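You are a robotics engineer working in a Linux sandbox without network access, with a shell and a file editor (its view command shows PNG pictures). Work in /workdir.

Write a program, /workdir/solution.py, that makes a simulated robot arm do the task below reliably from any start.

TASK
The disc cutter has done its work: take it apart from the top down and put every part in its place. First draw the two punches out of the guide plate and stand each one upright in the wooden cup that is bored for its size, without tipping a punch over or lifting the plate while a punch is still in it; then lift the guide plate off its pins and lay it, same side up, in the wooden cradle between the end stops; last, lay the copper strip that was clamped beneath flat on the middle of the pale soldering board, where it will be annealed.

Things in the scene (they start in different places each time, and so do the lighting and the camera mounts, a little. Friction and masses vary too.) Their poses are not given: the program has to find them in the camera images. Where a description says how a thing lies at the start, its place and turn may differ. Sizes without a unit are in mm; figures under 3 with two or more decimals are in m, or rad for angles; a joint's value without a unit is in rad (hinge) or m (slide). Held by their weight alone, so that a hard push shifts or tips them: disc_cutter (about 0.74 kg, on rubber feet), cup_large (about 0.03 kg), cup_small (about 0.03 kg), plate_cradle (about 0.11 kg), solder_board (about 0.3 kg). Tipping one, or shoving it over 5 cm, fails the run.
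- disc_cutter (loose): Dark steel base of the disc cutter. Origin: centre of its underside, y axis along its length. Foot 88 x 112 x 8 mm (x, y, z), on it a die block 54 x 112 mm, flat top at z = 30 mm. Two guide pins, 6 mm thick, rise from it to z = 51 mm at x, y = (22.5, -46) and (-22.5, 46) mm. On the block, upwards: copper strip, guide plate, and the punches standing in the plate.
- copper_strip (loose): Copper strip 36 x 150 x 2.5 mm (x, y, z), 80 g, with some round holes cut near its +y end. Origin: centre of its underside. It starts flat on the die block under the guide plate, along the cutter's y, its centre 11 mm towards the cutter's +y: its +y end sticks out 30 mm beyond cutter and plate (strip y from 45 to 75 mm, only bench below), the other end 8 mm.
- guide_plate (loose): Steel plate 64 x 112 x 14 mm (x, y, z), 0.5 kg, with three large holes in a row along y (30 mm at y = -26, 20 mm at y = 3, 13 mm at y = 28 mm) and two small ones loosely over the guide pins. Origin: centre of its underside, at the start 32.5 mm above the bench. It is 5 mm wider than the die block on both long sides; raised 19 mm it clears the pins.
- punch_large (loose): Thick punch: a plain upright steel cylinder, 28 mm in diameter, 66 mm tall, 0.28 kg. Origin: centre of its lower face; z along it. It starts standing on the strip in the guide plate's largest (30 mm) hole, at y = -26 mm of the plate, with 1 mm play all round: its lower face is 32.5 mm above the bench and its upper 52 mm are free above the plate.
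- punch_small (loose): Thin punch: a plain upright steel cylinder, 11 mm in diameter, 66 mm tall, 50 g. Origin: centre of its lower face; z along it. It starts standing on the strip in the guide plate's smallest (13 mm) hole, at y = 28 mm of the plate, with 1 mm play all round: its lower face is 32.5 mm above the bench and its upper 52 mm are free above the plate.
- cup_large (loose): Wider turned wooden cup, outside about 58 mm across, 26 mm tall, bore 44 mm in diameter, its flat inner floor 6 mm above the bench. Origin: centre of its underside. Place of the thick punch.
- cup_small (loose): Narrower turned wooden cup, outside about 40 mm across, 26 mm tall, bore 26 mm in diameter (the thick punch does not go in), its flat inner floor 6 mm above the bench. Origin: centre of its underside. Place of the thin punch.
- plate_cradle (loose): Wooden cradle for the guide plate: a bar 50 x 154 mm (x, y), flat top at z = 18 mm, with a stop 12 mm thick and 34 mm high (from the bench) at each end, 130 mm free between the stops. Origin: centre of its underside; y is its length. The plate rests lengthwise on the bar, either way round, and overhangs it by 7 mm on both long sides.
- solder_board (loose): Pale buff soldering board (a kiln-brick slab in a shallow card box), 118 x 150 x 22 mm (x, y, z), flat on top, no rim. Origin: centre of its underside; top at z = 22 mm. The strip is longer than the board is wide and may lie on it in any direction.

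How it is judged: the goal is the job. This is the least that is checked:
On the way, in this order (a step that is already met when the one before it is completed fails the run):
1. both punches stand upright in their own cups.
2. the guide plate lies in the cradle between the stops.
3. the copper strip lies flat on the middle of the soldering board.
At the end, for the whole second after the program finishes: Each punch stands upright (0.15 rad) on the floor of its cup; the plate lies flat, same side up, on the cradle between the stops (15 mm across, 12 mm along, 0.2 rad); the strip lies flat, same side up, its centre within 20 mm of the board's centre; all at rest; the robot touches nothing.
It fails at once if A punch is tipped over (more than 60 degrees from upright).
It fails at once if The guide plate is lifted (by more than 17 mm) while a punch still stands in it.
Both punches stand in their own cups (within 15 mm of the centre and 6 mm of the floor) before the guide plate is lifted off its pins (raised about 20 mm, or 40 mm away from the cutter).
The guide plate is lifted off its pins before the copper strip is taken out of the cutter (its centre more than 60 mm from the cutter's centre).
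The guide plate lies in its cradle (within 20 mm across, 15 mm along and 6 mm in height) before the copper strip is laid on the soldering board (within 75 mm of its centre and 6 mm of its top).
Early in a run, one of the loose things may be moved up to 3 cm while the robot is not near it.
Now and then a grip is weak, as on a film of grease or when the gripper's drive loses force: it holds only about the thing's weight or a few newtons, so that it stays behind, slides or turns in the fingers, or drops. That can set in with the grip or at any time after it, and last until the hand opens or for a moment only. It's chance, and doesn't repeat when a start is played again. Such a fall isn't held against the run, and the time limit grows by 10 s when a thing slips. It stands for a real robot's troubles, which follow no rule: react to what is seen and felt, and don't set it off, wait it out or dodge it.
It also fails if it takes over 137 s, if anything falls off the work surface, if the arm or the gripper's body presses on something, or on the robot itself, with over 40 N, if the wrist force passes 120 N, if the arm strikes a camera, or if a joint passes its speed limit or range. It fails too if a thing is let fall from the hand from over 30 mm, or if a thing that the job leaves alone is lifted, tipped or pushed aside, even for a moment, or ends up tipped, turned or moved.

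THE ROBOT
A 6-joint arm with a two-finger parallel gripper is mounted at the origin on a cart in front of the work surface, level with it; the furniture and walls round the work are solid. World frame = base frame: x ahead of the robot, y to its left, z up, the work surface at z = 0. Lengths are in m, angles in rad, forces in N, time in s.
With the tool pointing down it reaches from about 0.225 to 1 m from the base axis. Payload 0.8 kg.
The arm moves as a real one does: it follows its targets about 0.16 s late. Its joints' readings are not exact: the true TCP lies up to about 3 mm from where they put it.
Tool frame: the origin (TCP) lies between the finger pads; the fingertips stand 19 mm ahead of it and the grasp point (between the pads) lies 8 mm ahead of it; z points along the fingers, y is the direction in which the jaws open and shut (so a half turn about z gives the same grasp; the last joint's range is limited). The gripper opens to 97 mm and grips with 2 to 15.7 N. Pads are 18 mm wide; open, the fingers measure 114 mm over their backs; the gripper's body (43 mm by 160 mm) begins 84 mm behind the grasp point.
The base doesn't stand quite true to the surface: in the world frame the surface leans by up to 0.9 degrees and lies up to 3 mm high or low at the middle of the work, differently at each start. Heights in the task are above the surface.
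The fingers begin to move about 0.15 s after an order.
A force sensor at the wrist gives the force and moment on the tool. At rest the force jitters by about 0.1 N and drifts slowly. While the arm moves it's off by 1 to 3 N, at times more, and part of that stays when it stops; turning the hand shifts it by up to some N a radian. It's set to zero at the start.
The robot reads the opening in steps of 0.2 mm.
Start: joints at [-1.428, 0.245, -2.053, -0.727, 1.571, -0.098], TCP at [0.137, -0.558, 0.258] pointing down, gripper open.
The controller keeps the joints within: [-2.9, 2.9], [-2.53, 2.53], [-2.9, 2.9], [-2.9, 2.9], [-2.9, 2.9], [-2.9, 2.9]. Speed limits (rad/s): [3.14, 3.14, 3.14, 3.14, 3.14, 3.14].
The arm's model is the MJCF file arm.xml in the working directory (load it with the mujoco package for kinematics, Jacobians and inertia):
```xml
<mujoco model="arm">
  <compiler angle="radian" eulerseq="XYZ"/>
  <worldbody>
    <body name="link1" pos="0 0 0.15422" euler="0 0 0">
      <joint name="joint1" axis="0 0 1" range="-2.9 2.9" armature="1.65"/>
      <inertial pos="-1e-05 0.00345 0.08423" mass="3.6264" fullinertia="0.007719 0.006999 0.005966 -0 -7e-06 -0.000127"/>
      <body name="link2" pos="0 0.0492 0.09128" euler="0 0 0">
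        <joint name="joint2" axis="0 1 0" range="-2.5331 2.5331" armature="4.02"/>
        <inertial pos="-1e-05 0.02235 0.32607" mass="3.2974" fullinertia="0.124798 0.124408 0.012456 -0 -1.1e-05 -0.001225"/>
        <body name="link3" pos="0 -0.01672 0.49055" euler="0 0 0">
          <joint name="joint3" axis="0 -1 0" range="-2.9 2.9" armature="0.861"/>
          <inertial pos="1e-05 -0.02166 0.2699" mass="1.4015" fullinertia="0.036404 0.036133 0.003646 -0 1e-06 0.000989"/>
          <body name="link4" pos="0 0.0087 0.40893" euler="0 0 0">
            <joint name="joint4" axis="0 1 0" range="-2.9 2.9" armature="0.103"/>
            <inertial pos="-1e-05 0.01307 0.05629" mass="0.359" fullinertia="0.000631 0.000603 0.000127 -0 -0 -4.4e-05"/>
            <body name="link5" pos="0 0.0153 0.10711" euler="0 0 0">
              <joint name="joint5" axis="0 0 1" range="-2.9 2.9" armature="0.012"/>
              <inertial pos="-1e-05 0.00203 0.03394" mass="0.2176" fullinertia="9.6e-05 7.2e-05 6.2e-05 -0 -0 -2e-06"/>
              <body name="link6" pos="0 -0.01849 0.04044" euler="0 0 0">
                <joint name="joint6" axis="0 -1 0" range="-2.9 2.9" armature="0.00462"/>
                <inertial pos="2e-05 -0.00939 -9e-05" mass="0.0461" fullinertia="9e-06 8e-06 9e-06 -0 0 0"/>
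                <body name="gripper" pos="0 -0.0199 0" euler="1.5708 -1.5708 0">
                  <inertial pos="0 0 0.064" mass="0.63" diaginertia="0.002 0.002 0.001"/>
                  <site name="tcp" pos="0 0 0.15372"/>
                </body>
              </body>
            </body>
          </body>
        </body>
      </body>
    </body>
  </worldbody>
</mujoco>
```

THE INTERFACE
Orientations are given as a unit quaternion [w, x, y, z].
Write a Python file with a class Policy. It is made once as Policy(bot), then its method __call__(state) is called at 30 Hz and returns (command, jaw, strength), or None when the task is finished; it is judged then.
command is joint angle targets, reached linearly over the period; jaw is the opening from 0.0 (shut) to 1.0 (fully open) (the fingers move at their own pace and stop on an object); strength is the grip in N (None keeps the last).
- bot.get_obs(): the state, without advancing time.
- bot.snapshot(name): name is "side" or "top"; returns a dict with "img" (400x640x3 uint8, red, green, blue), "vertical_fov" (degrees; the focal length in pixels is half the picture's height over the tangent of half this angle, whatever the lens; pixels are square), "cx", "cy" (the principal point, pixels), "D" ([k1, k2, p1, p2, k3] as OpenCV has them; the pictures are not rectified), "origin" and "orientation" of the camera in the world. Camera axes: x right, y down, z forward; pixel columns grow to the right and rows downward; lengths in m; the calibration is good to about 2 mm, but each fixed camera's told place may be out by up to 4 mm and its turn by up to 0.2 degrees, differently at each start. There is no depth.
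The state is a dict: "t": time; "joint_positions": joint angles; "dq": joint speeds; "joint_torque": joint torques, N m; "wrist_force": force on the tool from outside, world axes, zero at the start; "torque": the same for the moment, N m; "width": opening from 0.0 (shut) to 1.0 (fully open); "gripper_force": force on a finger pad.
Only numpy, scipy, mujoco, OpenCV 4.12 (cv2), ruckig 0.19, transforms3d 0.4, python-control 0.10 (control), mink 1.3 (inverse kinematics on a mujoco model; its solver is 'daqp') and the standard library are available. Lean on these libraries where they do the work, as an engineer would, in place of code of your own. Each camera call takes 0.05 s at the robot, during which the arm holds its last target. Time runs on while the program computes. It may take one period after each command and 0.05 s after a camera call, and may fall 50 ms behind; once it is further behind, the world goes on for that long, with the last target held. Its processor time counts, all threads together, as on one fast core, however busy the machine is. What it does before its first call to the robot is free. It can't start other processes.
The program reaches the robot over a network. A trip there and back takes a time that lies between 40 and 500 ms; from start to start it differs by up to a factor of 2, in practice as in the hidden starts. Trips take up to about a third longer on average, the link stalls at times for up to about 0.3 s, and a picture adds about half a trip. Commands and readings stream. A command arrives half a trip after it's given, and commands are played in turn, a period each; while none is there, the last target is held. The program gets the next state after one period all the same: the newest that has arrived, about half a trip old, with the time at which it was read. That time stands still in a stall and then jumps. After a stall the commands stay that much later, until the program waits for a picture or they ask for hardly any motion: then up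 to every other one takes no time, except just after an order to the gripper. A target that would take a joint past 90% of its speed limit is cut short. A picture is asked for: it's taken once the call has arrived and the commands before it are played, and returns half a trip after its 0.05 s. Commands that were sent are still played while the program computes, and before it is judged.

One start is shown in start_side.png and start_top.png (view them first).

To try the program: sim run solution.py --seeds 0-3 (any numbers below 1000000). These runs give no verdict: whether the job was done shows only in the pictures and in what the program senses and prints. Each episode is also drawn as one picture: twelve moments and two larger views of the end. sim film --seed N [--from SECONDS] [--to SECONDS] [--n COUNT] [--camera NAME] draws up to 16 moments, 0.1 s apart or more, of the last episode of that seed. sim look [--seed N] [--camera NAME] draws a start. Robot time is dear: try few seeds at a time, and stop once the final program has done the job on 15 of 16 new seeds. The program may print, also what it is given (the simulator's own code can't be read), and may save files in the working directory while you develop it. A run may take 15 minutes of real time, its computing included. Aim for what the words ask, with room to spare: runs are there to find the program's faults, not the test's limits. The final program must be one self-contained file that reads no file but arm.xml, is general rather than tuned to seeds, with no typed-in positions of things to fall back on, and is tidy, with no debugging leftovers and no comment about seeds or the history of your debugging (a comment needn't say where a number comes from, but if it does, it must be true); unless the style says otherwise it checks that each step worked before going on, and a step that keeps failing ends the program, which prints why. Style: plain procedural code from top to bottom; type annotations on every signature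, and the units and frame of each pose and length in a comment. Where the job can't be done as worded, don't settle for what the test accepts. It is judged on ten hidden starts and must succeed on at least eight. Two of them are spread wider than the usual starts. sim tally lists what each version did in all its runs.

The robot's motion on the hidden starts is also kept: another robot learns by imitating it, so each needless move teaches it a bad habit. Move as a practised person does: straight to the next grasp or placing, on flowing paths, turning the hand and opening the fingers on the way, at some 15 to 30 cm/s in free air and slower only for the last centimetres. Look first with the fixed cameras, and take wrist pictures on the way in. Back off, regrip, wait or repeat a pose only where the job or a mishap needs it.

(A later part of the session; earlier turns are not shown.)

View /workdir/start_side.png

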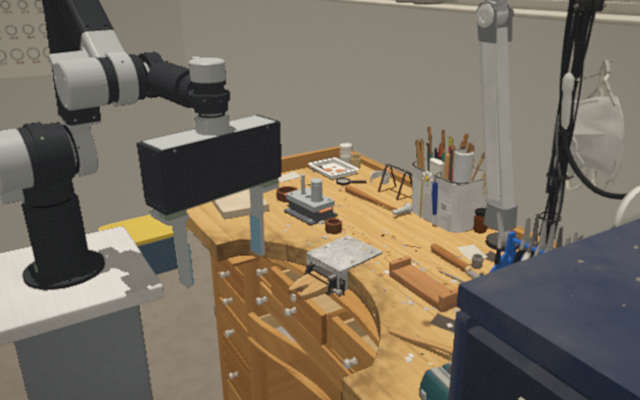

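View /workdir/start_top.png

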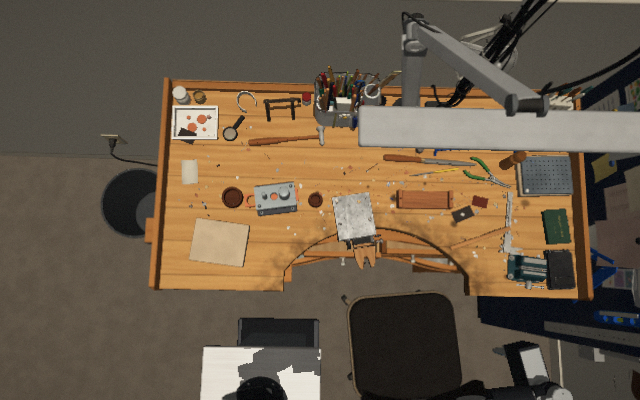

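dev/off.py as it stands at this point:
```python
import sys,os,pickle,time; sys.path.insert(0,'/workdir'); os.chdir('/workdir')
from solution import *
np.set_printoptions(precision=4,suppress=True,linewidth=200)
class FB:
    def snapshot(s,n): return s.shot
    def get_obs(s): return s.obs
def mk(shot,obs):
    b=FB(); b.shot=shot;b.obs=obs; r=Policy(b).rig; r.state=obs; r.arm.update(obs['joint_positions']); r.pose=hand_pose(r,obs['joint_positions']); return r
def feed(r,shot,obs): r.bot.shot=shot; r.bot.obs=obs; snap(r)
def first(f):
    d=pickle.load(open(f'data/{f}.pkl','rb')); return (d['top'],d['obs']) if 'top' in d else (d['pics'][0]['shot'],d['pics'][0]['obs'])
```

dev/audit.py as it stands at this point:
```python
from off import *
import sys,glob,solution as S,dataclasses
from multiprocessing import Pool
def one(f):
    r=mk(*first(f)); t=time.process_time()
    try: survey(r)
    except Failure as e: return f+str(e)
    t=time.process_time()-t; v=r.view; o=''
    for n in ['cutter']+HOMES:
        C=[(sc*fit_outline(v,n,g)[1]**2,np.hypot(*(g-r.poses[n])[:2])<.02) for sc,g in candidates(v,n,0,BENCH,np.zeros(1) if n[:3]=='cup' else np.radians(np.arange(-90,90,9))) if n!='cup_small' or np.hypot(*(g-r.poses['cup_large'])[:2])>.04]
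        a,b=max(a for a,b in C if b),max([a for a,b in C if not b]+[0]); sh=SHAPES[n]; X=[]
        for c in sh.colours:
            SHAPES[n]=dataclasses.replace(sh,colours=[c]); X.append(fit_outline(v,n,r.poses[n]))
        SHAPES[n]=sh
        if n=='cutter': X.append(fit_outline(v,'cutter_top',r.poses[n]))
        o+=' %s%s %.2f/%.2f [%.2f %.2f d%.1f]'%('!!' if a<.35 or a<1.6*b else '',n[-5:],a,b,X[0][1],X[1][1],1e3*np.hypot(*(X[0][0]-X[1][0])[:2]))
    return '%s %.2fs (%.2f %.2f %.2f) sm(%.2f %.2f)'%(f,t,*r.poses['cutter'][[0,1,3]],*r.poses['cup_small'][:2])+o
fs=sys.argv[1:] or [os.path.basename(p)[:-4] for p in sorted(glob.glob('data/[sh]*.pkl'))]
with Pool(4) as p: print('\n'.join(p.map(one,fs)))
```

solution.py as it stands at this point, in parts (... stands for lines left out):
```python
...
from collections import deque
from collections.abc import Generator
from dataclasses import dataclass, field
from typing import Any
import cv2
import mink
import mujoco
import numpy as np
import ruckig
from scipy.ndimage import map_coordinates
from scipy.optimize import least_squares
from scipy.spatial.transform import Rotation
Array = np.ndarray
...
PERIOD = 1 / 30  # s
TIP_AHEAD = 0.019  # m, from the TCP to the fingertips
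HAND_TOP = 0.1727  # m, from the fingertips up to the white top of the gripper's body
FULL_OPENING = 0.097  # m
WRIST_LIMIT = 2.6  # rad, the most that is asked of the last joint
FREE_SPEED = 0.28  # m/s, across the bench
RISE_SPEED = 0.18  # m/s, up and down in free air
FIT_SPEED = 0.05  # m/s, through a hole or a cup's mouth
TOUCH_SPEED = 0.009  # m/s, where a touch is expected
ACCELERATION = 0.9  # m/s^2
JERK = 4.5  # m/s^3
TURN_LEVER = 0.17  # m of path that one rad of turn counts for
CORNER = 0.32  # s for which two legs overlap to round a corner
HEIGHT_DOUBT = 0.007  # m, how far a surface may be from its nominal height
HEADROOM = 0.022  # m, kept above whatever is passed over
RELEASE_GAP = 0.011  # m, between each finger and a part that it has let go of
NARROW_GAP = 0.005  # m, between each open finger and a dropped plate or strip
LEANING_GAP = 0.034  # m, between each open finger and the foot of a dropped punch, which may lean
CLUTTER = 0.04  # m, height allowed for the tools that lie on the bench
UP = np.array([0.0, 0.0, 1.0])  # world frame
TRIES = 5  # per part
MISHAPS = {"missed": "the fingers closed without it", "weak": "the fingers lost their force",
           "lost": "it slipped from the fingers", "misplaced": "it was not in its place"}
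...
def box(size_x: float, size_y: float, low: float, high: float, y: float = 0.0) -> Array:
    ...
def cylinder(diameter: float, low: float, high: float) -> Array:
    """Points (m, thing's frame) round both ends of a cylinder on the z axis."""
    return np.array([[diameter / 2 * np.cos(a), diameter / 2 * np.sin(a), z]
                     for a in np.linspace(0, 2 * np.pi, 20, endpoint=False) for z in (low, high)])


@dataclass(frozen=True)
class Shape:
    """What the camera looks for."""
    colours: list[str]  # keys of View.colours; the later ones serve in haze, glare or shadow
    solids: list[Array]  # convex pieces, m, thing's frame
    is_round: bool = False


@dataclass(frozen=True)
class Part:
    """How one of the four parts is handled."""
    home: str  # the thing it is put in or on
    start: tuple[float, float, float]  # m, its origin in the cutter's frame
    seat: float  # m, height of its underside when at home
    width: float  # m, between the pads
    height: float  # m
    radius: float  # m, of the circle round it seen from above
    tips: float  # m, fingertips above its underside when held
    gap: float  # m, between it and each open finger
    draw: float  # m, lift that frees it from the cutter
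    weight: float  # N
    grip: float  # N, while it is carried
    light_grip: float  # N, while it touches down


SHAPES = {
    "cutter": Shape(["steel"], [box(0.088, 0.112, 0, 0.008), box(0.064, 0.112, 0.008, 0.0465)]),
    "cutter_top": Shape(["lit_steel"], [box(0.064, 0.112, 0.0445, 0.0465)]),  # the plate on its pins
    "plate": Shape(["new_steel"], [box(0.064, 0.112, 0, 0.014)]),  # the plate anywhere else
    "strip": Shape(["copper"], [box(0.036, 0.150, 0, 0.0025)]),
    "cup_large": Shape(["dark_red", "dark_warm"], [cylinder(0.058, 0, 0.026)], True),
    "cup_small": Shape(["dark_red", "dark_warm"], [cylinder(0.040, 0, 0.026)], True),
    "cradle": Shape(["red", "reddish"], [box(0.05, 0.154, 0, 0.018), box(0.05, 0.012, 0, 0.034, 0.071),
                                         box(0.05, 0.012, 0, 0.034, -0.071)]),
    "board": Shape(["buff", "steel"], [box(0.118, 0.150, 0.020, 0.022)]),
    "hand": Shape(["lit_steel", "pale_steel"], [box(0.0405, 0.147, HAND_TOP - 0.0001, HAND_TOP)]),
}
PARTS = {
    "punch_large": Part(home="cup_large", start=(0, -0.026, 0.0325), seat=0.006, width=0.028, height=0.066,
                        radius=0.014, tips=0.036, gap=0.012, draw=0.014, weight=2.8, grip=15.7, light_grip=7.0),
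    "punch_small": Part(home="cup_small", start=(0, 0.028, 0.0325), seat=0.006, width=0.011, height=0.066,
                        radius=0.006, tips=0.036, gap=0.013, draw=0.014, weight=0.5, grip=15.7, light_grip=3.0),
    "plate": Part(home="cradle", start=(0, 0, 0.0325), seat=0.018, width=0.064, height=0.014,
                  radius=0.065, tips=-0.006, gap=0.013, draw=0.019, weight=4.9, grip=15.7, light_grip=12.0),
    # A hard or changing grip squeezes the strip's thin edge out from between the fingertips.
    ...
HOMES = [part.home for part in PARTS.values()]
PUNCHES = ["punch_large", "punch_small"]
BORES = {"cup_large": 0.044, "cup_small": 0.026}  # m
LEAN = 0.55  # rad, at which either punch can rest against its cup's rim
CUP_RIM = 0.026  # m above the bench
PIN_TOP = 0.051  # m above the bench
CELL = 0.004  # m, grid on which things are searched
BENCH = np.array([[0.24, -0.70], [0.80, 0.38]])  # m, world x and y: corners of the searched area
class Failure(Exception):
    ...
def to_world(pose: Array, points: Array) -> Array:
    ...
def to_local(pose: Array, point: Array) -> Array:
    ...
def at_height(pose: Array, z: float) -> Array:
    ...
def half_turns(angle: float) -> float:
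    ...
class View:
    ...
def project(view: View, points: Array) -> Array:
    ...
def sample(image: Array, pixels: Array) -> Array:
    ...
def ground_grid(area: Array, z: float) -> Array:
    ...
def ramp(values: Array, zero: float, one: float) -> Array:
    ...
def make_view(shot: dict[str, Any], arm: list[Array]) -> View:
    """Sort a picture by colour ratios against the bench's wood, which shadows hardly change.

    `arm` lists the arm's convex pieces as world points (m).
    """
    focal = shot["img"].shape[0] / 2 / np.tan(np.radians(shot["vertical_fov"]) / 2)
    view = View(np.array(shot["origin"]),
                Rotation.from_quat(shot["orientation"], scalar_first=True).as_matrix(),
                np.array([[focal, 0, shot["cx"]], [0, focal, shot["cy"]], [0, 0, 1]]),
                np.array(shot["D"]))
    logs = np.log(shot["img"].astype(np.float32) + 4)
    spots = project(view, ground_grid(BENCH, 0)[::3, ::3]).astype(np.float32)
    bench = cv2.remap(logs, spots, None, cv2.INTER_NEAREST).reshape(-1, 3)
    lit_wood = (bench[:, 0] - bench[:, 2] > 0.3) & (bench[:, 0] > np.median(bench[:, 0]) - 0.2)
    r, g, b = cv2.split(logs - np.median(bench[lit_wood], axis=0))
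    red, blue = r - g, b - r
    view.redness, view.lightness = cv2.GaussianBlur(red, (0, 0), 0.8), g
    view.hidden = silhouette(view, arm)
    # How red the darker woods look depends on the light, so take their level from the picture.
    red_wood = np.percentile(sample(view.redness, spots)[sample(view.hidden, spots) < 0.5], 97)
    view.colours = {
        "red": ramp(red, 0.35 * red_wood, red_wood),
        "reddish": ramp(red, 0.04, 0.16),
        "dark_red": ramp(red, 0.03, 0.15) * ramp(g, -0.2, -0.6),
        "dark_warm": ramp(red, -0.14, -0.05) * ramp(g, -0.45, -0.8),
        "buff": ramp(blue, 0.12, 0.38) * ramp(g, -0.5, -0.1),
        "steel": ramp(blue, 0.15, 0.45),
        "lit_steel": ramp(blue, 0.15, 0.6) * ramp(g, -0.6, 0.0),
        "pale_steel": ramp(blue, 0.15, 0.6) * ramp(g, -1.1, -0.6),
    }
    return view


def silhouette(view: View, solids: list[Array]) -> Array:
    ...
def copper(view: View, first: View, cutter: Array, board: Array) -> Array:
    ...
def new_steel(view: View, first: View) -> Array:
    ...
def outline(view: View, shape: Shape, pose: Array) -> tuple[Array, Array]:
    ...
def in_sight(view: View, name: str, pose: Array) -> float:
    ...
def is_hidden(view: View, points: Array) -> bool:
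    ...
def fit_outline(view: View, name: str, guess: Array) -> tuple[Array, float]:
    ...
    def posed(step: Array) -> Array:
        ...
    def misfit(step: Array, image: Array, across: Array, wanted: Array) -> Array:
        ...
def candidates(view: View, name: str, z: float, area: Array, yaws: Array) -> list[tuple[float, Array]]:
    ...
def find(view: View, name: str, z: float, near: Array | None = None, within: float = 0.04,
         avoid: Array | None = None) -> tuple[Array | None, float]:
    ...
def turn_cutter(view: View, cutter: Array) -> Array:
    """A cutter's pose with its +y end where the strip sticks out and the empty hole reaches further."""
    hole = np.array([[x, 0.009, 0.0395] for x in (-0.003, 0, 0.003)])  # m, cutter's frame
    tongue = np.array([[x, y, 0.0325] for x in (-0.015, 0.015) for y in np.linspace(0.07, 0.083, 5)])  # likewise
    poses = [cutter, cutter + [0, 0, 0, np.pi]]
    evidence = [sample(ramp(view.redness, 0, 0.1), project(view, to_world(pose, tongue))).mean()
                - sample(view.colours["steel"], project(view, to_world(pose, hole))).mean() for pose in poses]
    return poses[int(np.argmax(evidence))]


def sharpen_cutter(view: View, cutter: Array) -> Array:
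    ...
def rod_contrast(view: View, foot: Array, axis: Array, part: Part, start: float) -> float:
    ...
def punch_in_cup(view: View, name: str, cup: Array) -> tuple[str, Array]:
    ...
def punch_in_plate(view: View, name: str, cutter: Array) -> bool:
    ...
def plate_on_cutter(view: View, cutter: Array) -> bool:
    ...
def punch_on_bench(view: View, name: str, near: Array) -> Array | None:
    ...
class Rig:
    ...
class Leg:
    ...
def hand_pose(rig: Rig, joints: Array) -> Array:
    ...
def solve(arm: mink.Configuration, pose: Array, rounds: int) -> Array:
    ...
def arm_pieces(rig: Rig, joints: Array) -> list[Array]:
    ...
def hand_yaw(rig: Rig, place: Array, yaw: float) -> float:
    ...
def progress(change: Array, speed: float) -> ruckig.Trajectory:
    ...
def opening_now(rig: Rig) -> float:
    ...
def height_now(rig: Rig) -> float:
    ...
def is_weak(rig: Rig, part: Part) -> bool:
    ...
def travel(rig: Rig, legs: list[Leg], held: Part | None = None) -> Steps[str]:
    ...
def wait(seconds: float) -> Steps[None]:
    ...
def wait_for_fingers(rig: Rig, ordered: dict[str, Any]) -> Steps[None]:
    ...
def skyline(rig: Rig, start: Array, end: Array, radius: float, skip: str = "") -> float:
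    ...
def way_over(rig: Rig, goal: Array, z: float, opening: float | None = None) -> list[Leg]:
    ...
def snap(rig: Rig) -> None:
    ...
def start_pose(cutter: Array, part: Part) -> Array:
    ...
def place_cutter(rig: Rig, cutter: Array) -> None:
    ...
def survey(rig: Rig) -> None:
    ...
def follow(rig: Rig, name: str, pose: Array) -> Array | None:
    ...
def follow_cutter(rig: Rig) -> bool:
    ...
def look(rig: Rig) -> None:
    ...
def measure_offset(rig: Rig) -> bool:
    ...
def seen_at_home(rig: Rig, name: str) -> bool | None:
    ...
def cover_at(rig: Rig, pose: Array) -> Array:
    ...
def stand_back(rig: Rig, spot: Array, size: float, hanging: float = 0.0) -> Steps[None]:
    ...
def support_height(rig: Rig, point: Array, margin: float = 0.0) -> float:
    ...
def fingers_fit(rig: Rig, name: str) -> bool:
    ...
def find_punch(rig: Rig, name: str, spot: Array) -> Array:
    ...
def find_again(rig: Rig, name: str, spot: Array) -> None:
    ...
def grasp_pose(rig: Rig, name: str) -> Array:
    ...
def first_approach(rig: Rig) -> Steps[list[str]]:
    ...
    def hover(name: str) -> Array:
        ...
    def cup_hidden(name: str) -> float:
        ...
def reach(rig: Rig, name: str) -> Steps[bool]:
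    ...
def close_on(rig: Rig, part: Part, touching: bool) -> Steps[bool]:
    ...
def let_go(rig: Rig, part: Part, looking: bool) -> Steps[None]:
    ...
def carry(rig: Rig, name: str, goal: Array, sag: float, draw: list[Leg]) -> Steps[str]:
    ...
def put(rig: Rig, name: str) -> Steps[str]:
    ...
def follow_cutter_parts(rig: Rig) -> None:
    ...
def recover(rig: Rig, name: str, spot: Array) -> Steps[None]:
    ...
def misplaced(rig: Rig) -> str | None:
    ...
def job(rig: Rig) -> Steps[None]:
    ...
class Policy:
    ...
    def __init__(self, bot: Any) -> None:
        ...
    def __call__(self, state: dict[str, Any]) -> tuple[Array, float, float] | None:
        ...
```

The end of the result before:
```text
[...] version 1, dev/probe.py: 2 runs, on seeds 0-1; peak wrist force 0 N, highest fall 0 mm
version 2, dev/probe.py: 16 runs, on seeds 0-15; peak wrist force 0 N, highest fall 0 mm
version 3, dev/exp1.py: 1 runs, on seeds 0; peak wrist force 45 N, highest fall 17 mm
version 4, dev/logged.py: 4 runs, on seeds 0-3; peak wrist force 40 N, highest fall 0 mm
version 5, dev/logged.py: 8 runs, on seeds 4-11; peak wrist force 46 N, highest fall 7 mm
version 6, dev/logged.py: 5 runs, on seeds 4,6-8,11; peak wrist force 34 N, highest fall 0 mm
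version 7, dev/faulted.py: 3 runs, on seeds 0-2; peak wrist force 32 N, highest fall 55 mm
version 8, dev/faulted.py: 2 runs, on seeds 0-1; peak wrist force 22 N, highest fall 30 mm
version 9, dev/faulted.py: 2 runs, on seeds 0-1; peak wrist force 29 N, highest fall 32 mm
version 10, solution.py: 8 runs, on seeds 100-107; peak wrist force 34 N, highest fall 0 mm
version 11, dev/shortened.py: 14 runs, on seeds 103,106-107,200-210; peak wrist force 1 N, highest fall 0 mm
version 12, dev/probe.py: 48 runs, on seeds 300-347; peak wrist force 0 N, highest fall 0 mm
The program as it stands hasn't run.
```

```bash
cd /workdir/dev && cat > cups.py <<'E'
from off import *
import sys,dataclasses
rows=[]
for f in sys.argv[1:]:
    shot,obs=first(f); r=mk(shot,obs); survey(r); v=r.view; row=[]
    for n in ['cup_large','cup_small']:
        sh=SHAPES[n]; c=project(v,at_height(r.poses[n],.013)[:3]); K=8; H=22
        x0,y0=int(c[0])-H,int(c[1])-H
        crop=lambda a:cv2.resize(a[y0:y0+2*H,x0:x0+2*H],None,fx=K,fy=K,interpolation=cv2.INTER_CUBIC)
        im=np.clip(crop(shot['img'][...,::-1].copy())*1.4,0,255).astype(np.uint8); tx=f
        for col,bgr in zip(sh.colours,[(0,0,255),(0,255,0),(255,0,0)]):
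            SHAPES[n]=dataclasses.replace(sh,colours=[col]); p,fit=fit_outline(v,n,r.poses[n]); SHAPES[n]=sh
            pts,_=outline(v,sh,p)
            for q in project(v,to_world(p,pts)): cv2.circle(im,tuple(((q-[x0,y0]+.5)*K).astype(int).tolist()),2,bgr,-1)
            tx+=' %.2f'%fit
        cv2.putText(im,tx,(3,16),0,.55,(255,255,255),2); row.append(im)
    rows.append(np.hstack(row))
while len(rows)%2: rows.append(rows[0]*0)
cv2.imwrite('dev/T.png',np.vstack([np.hstack(rows[i:i+2]) for i in range(0,len(rows),2)]))
E
OMP_NUM_THREADS=1 python cups.py h209 s304 s306 s329 s334 s11 s301 s331
```

View /workdir/dev/T.png

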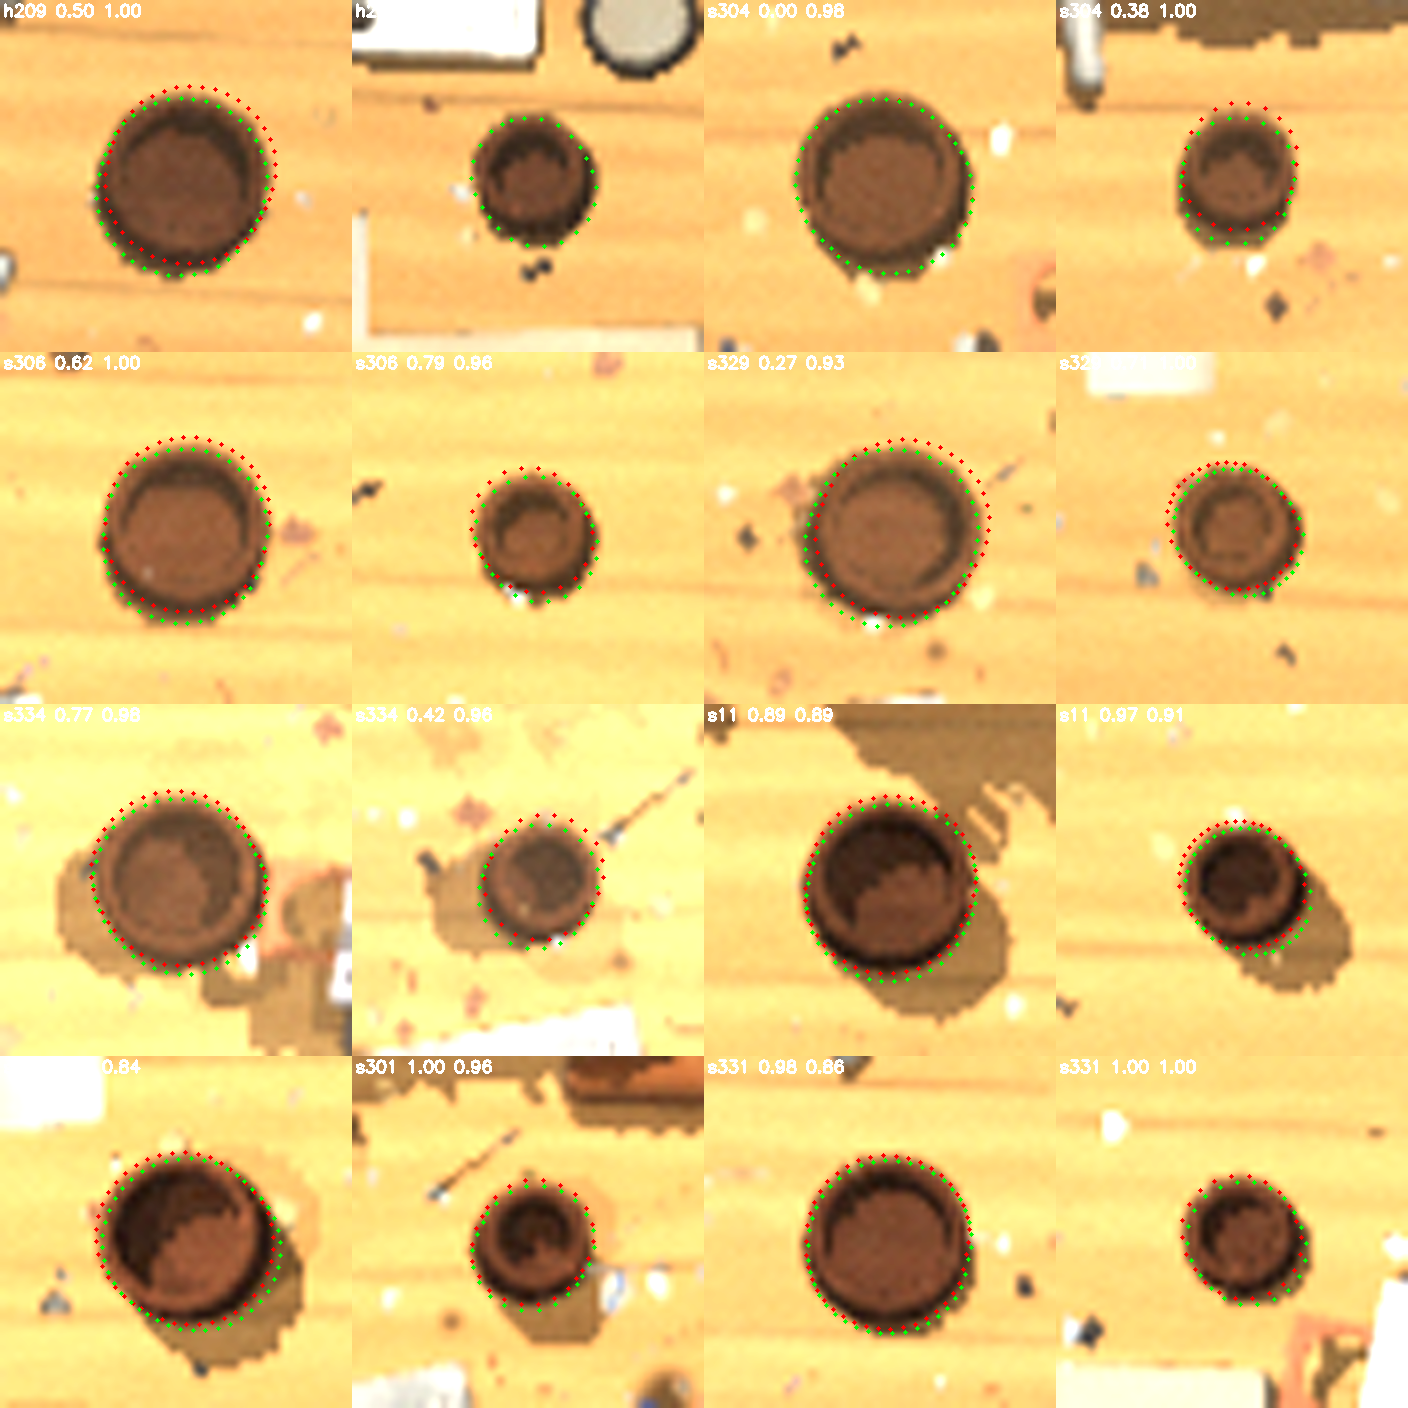

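```bash
cd /workdir && sed -i 's/\["dark_red", "dark_warm"\]/["dark_warm", "dark_red"]/' solution.py && cd dev && OMP_NUM_THREADS=1 python audit.py > aud.txt; grep -c . aud.txt; grep '!!\|not found' aud.txt; python - <<'E'
import re
L=[]
for l in open('aud.txt'):
    for m in re.finditer(r'(large|small) \S+ \[(\S+) (\S+) d(\S+)\]',l):
        a,b,d=map(float,m.groups()[1:])
        if a<=0.92 or (d>2.5 and b>.85): L.append((l.split()[0],m[1],a,b,d))
for x in L: print(x)
E
```

```text
78
s311 0.23s (0.58 -0.07 0.16) sm(0.56 0.19) !!utter 0.55/0.37 [0.79 0.98 d0.4] large 0.70/0.00 [1.00 0.90 d3.4] small 0.69/0.05 [1.00 0.96 d1.9] radle 0.71/0.00 [0.96 0.93 d0.3] board 0.83/0.29 [0.98 0.96 d1.5]
s322 0.19s (0.57 -0.01 -0.19) sm(0.62 -0.19) utter 0.75/0.38 [0.94 0.96 d0.5] large 0.79/0.00 [1.00 0.84 d1.4] small 0.58/0.08 [0.92 0.92 d1.5] !!radle 0.33/0.00 [0.67 0.59 d2.3] board 0.86/0.15 [0.98 0.96 d0.5]
('h106', 'small', 0.83, 1.0, 1.1)
('h202', 'small', 0.89, 1.0, 0.8)
('h205', 'small', 0.85, 0.93, 1.3)
('h206', 'large', 0.66, 0.98, 2.7)
('h206', 'small', 0.82, 1.0, 3.8)
('h207', 'large', 0.76, 0.95, 1.1)
('h207', 'small', 0.71, 0.96, 1.0)
('s0', 'large', 0.82, 0.93, 2.1)
('s0', 'small', 0.88, 1.0, 1.2)
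('s1', 'large', 0.95, 0.95, 2.6)
('s1', 'small', 0.91, 0.88, 0.7)
('s11', 'large', 0.89, 0.91, 3.0)
('s11', 'small', 0.91, 0.97, 3.2)
('s13', 'small', 1.0, 0.89, 2.8)
('s14', 'small', 0.88, 1.0, 1.8)
('s2', 'large', 0.7, 0.95, 2.1)
('s2', 'small', 0.79, 0.96, 0.6)
('s3', 'small', 0.92, 0.92, 0.7)
('s300', 'large', 1.0, 0.98, 2.8)
('s301', 'large', 0.84, 1.0, 3.1)
('s301', 'small', 0.92, 1.0, 2.1)
('s310', 'large', 0.82, 0.98, 1.9)
('s310', 'small', 0.81, 0.97, 1.2)
('s311', 'large', 1.0, 0.9, 3.4)
('s315', 'small', 0.89, 0.85, 2.2)
('s317', 'small', 0.88, 0.71, 3.1)
('s318', 'small', 0.89, 0.67, 0.6)
('s321', 'large', 0.91, 0.98, 0.6)
('s322', 'small', 0.92, 0.92, 1.5)
('s325', 'large', 0.84, 0.8, 4.7)
('s325', 'small', 0.92, 0.83, 4.9)
('s326', 'small', 0.88, 0.96, 0.3)
('s327', 'small', 1.0, 1.0, 3.0)
('s330', 'small', 0.9, 0.9, 0.6)
('s331', 'large', 0.86, 0.98, 2.0)
('s331', 'small', 1.0, 1.0, 2.8)
('s332', 'large', 1.0, 0.89, 2.6)
('s332', 'small', 0.96, 0.92, 3.3)
('s333', 'large', 0.89, 0.89, 3.5)
('s333', 'small', 0.92, 0.96, 2.2)
('s335', 'large', 0.71, 1.0, 2.3)
('s335', 'small', 0.69, 1.0, 2.4)
('s337', 'large', 0.98, 0.93, 3.4)
('s338', 'large', 0.91, 0.95, 1.9)
('s342', 'large', 0.83, 0.93, 0.9)
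('s342', 'small', 0.92, 1.0, 2.5)
('s343', 'large', 0.7, 0.89, 1.2)
('s344', 'large', 0.91, 0.89, 2.6)
('s347', 'small', 0.88, 0.75, 0.9)
```

```bash
cd /workdir/dev && OMP_NUM_THREADS=1 python cups.py h206 s325 s311 s333 s327 s337 s335 s317
```

View /workdir/dev/T.png

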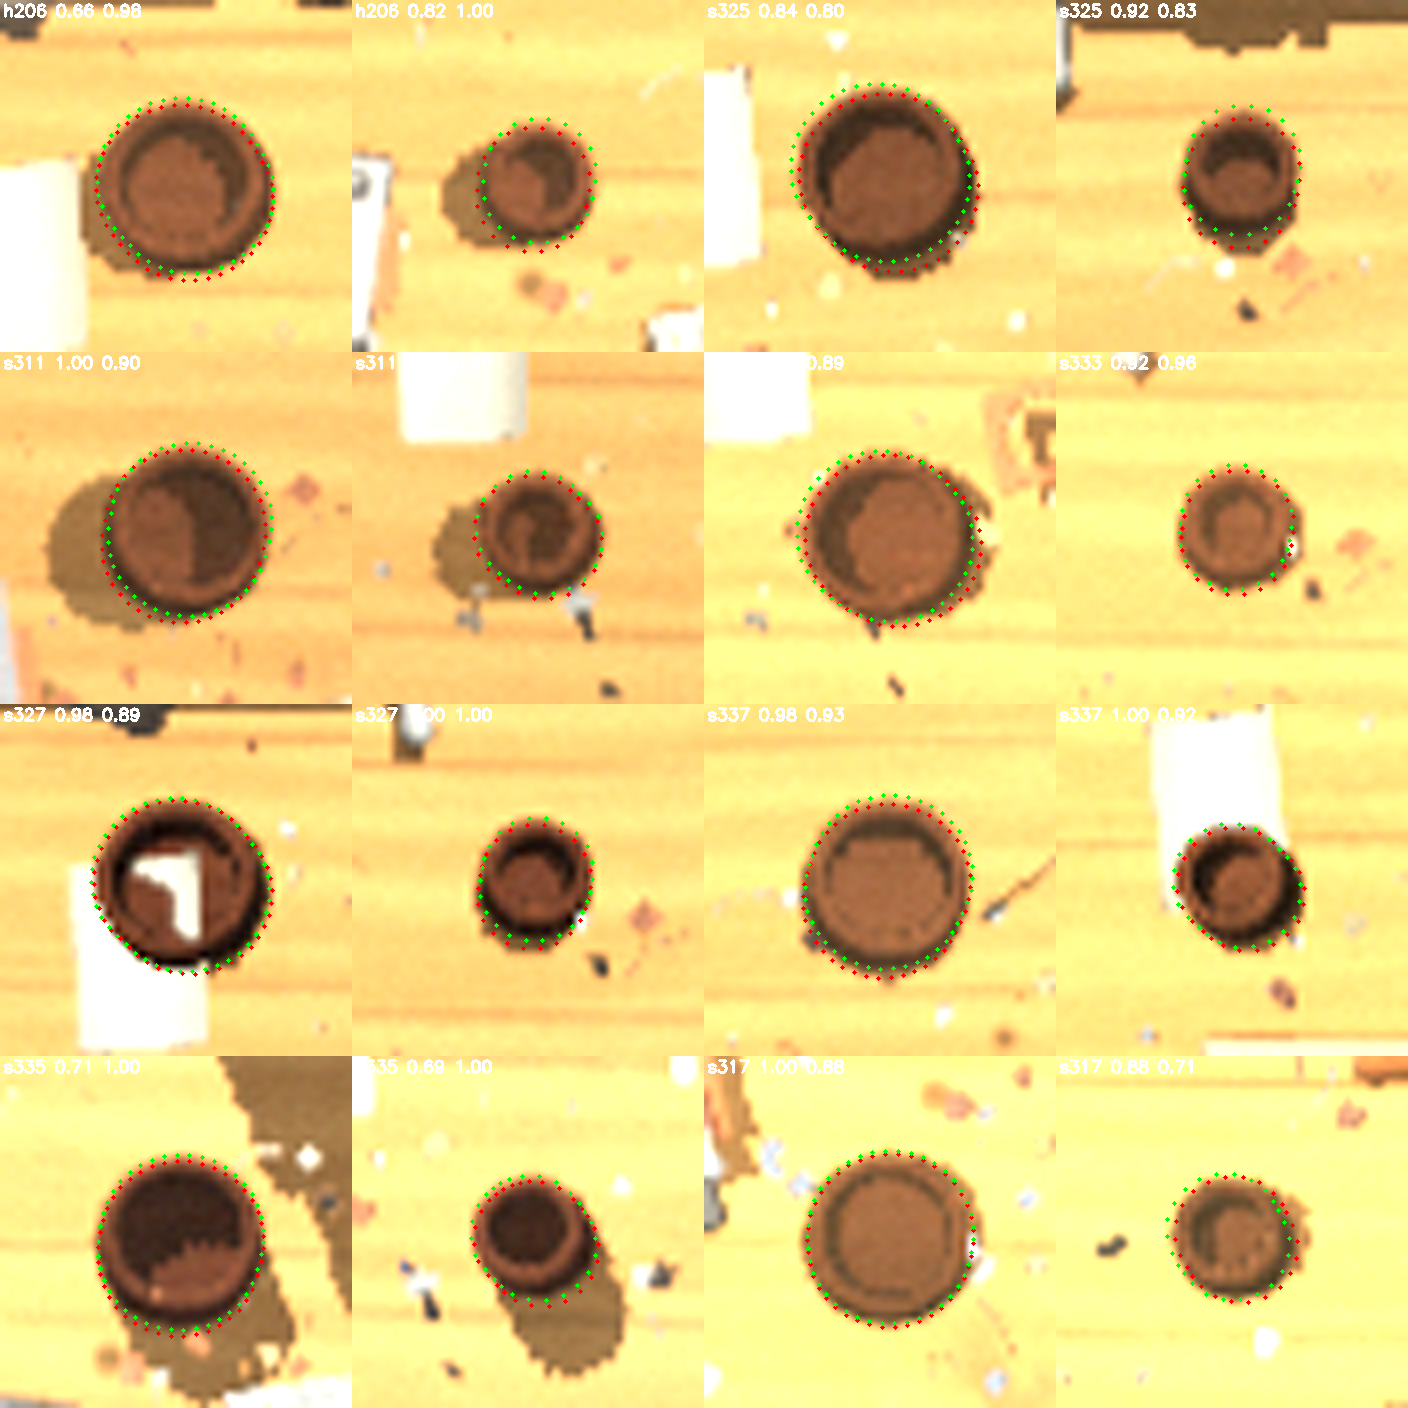

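```bash
cd /workdir/dev && cat > st.py <<'E'
import re,numpy as np
L=np.array([list(map(float,m.groups()[1:])) for l in open('aud.txt') for m in re.finditer(r'(large|small) \S+ \[(\S+) (\S+) d(\S+)\]',l)])
ok=L[:,1]>.7; used=(L[:,0]<=.9)&(L[:,1]>L[:,0])
print(len(L),'d mean/p95/max',L[ok,2].mean(),np.percentile(L[ok,2],95),L[ok,2].max(),'fallback used',used.sum(),L[used,2].mean(),L[used,2].max(),'min best fit',L[:,:2].max(1).min())
E
python st.py; cd ..; python - <<'E'
s=open('solution.py').read()
s=s.replace('''"dark_red": ramp(red, 0.03, 0.15) * ramp(g, -0.2, -0.6),''','''"dark_red": np.maximum(ramp(red, 0.03, 0.15) * ramp(g, -0.2, -0.6), warm * ramp(g, -0.95, -1.3)),''')
s=s.replace('''"dark_warm": ramp(red, -0.14, -0.05) * ramp(g, -0.45, -0.8),''','''"dark_warm": warm * ramp(g, -0.45, -0.8),''')
s=s.replace('''    view.colours = {
''','''    warm = ramp(red, -0.14, -0.05)
    view.colours = {
''')
s=s.replace('''    hole = np.array([[x, 0.009, 0.0395] for x in (-0.003, 0, 0.003)])  # m, cutter's frame
    tongue = np.array([[x, y, 0.0325] for x in (-0.015, 0.015) for y in np.linspace(0.07, 0.083, 5)])  # likewise
''','''    # Points (m, cutter's frame) in the empty middle hole and on the strip's free end.
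    hole = np.array([[x, 0.009, 0.0395] for x in (-0.003, 0, 0.003)])
    tongue = np.array([[x, y, 0.0325] for x in (-0.015, 0.015) for y in np.linspace(0.07, 0.083, 5)])
''')
open('solution.py','w').write(s)
E
cd dev; OMP_NUM_THREADS=1 python audit.py > aud.txt; python st.py; grep '!!\|not found' aud.txt;  OMP_NUM_THREADS=1 python cups.py h206 s325 s11 s301 s2 s343 s335 h207
```

View /workdir/dev/T.png

```text
156 d mean/p95/max 1.4400000000000002 3.4 5.4 fallback used 22 1.7227272727272727 3.8 min best fit 0.84
156 d mean/p95/max 1.0133333333333334 2.4 4.1 fallback used 26 1.3000000000000003 3.2 min best fit 0.88
s311 0.22s (0.58 -0.07 0.16) sm(0.56 0.19) !!utter 0.55/0.37 [0.79 0.98 d0.4] large 0.77/0.00 [1.00 1.00 d1.8] small 0.71/0.06 [1.00 1.00 d1.7] radle 0.71/0.00 [0.96 0.93 d0.3] board 0.83/0.29 [0.98 0.96 d1.5]
s322 0.21s (0.57 -0.01 -0.19) sm(0.62 -0.19) utter 0.75/0.38 [0.94 0.96 d0.5] large 0.82/0.00 [1.00 0.93 d1.2] small 0.59/0.12 [0.92 1.00 d1.4] !!radle 0.33/0.00 [0.67 0.59 d2.3] board 0.86/0.15 [0.98 0.96 d0.5]
```

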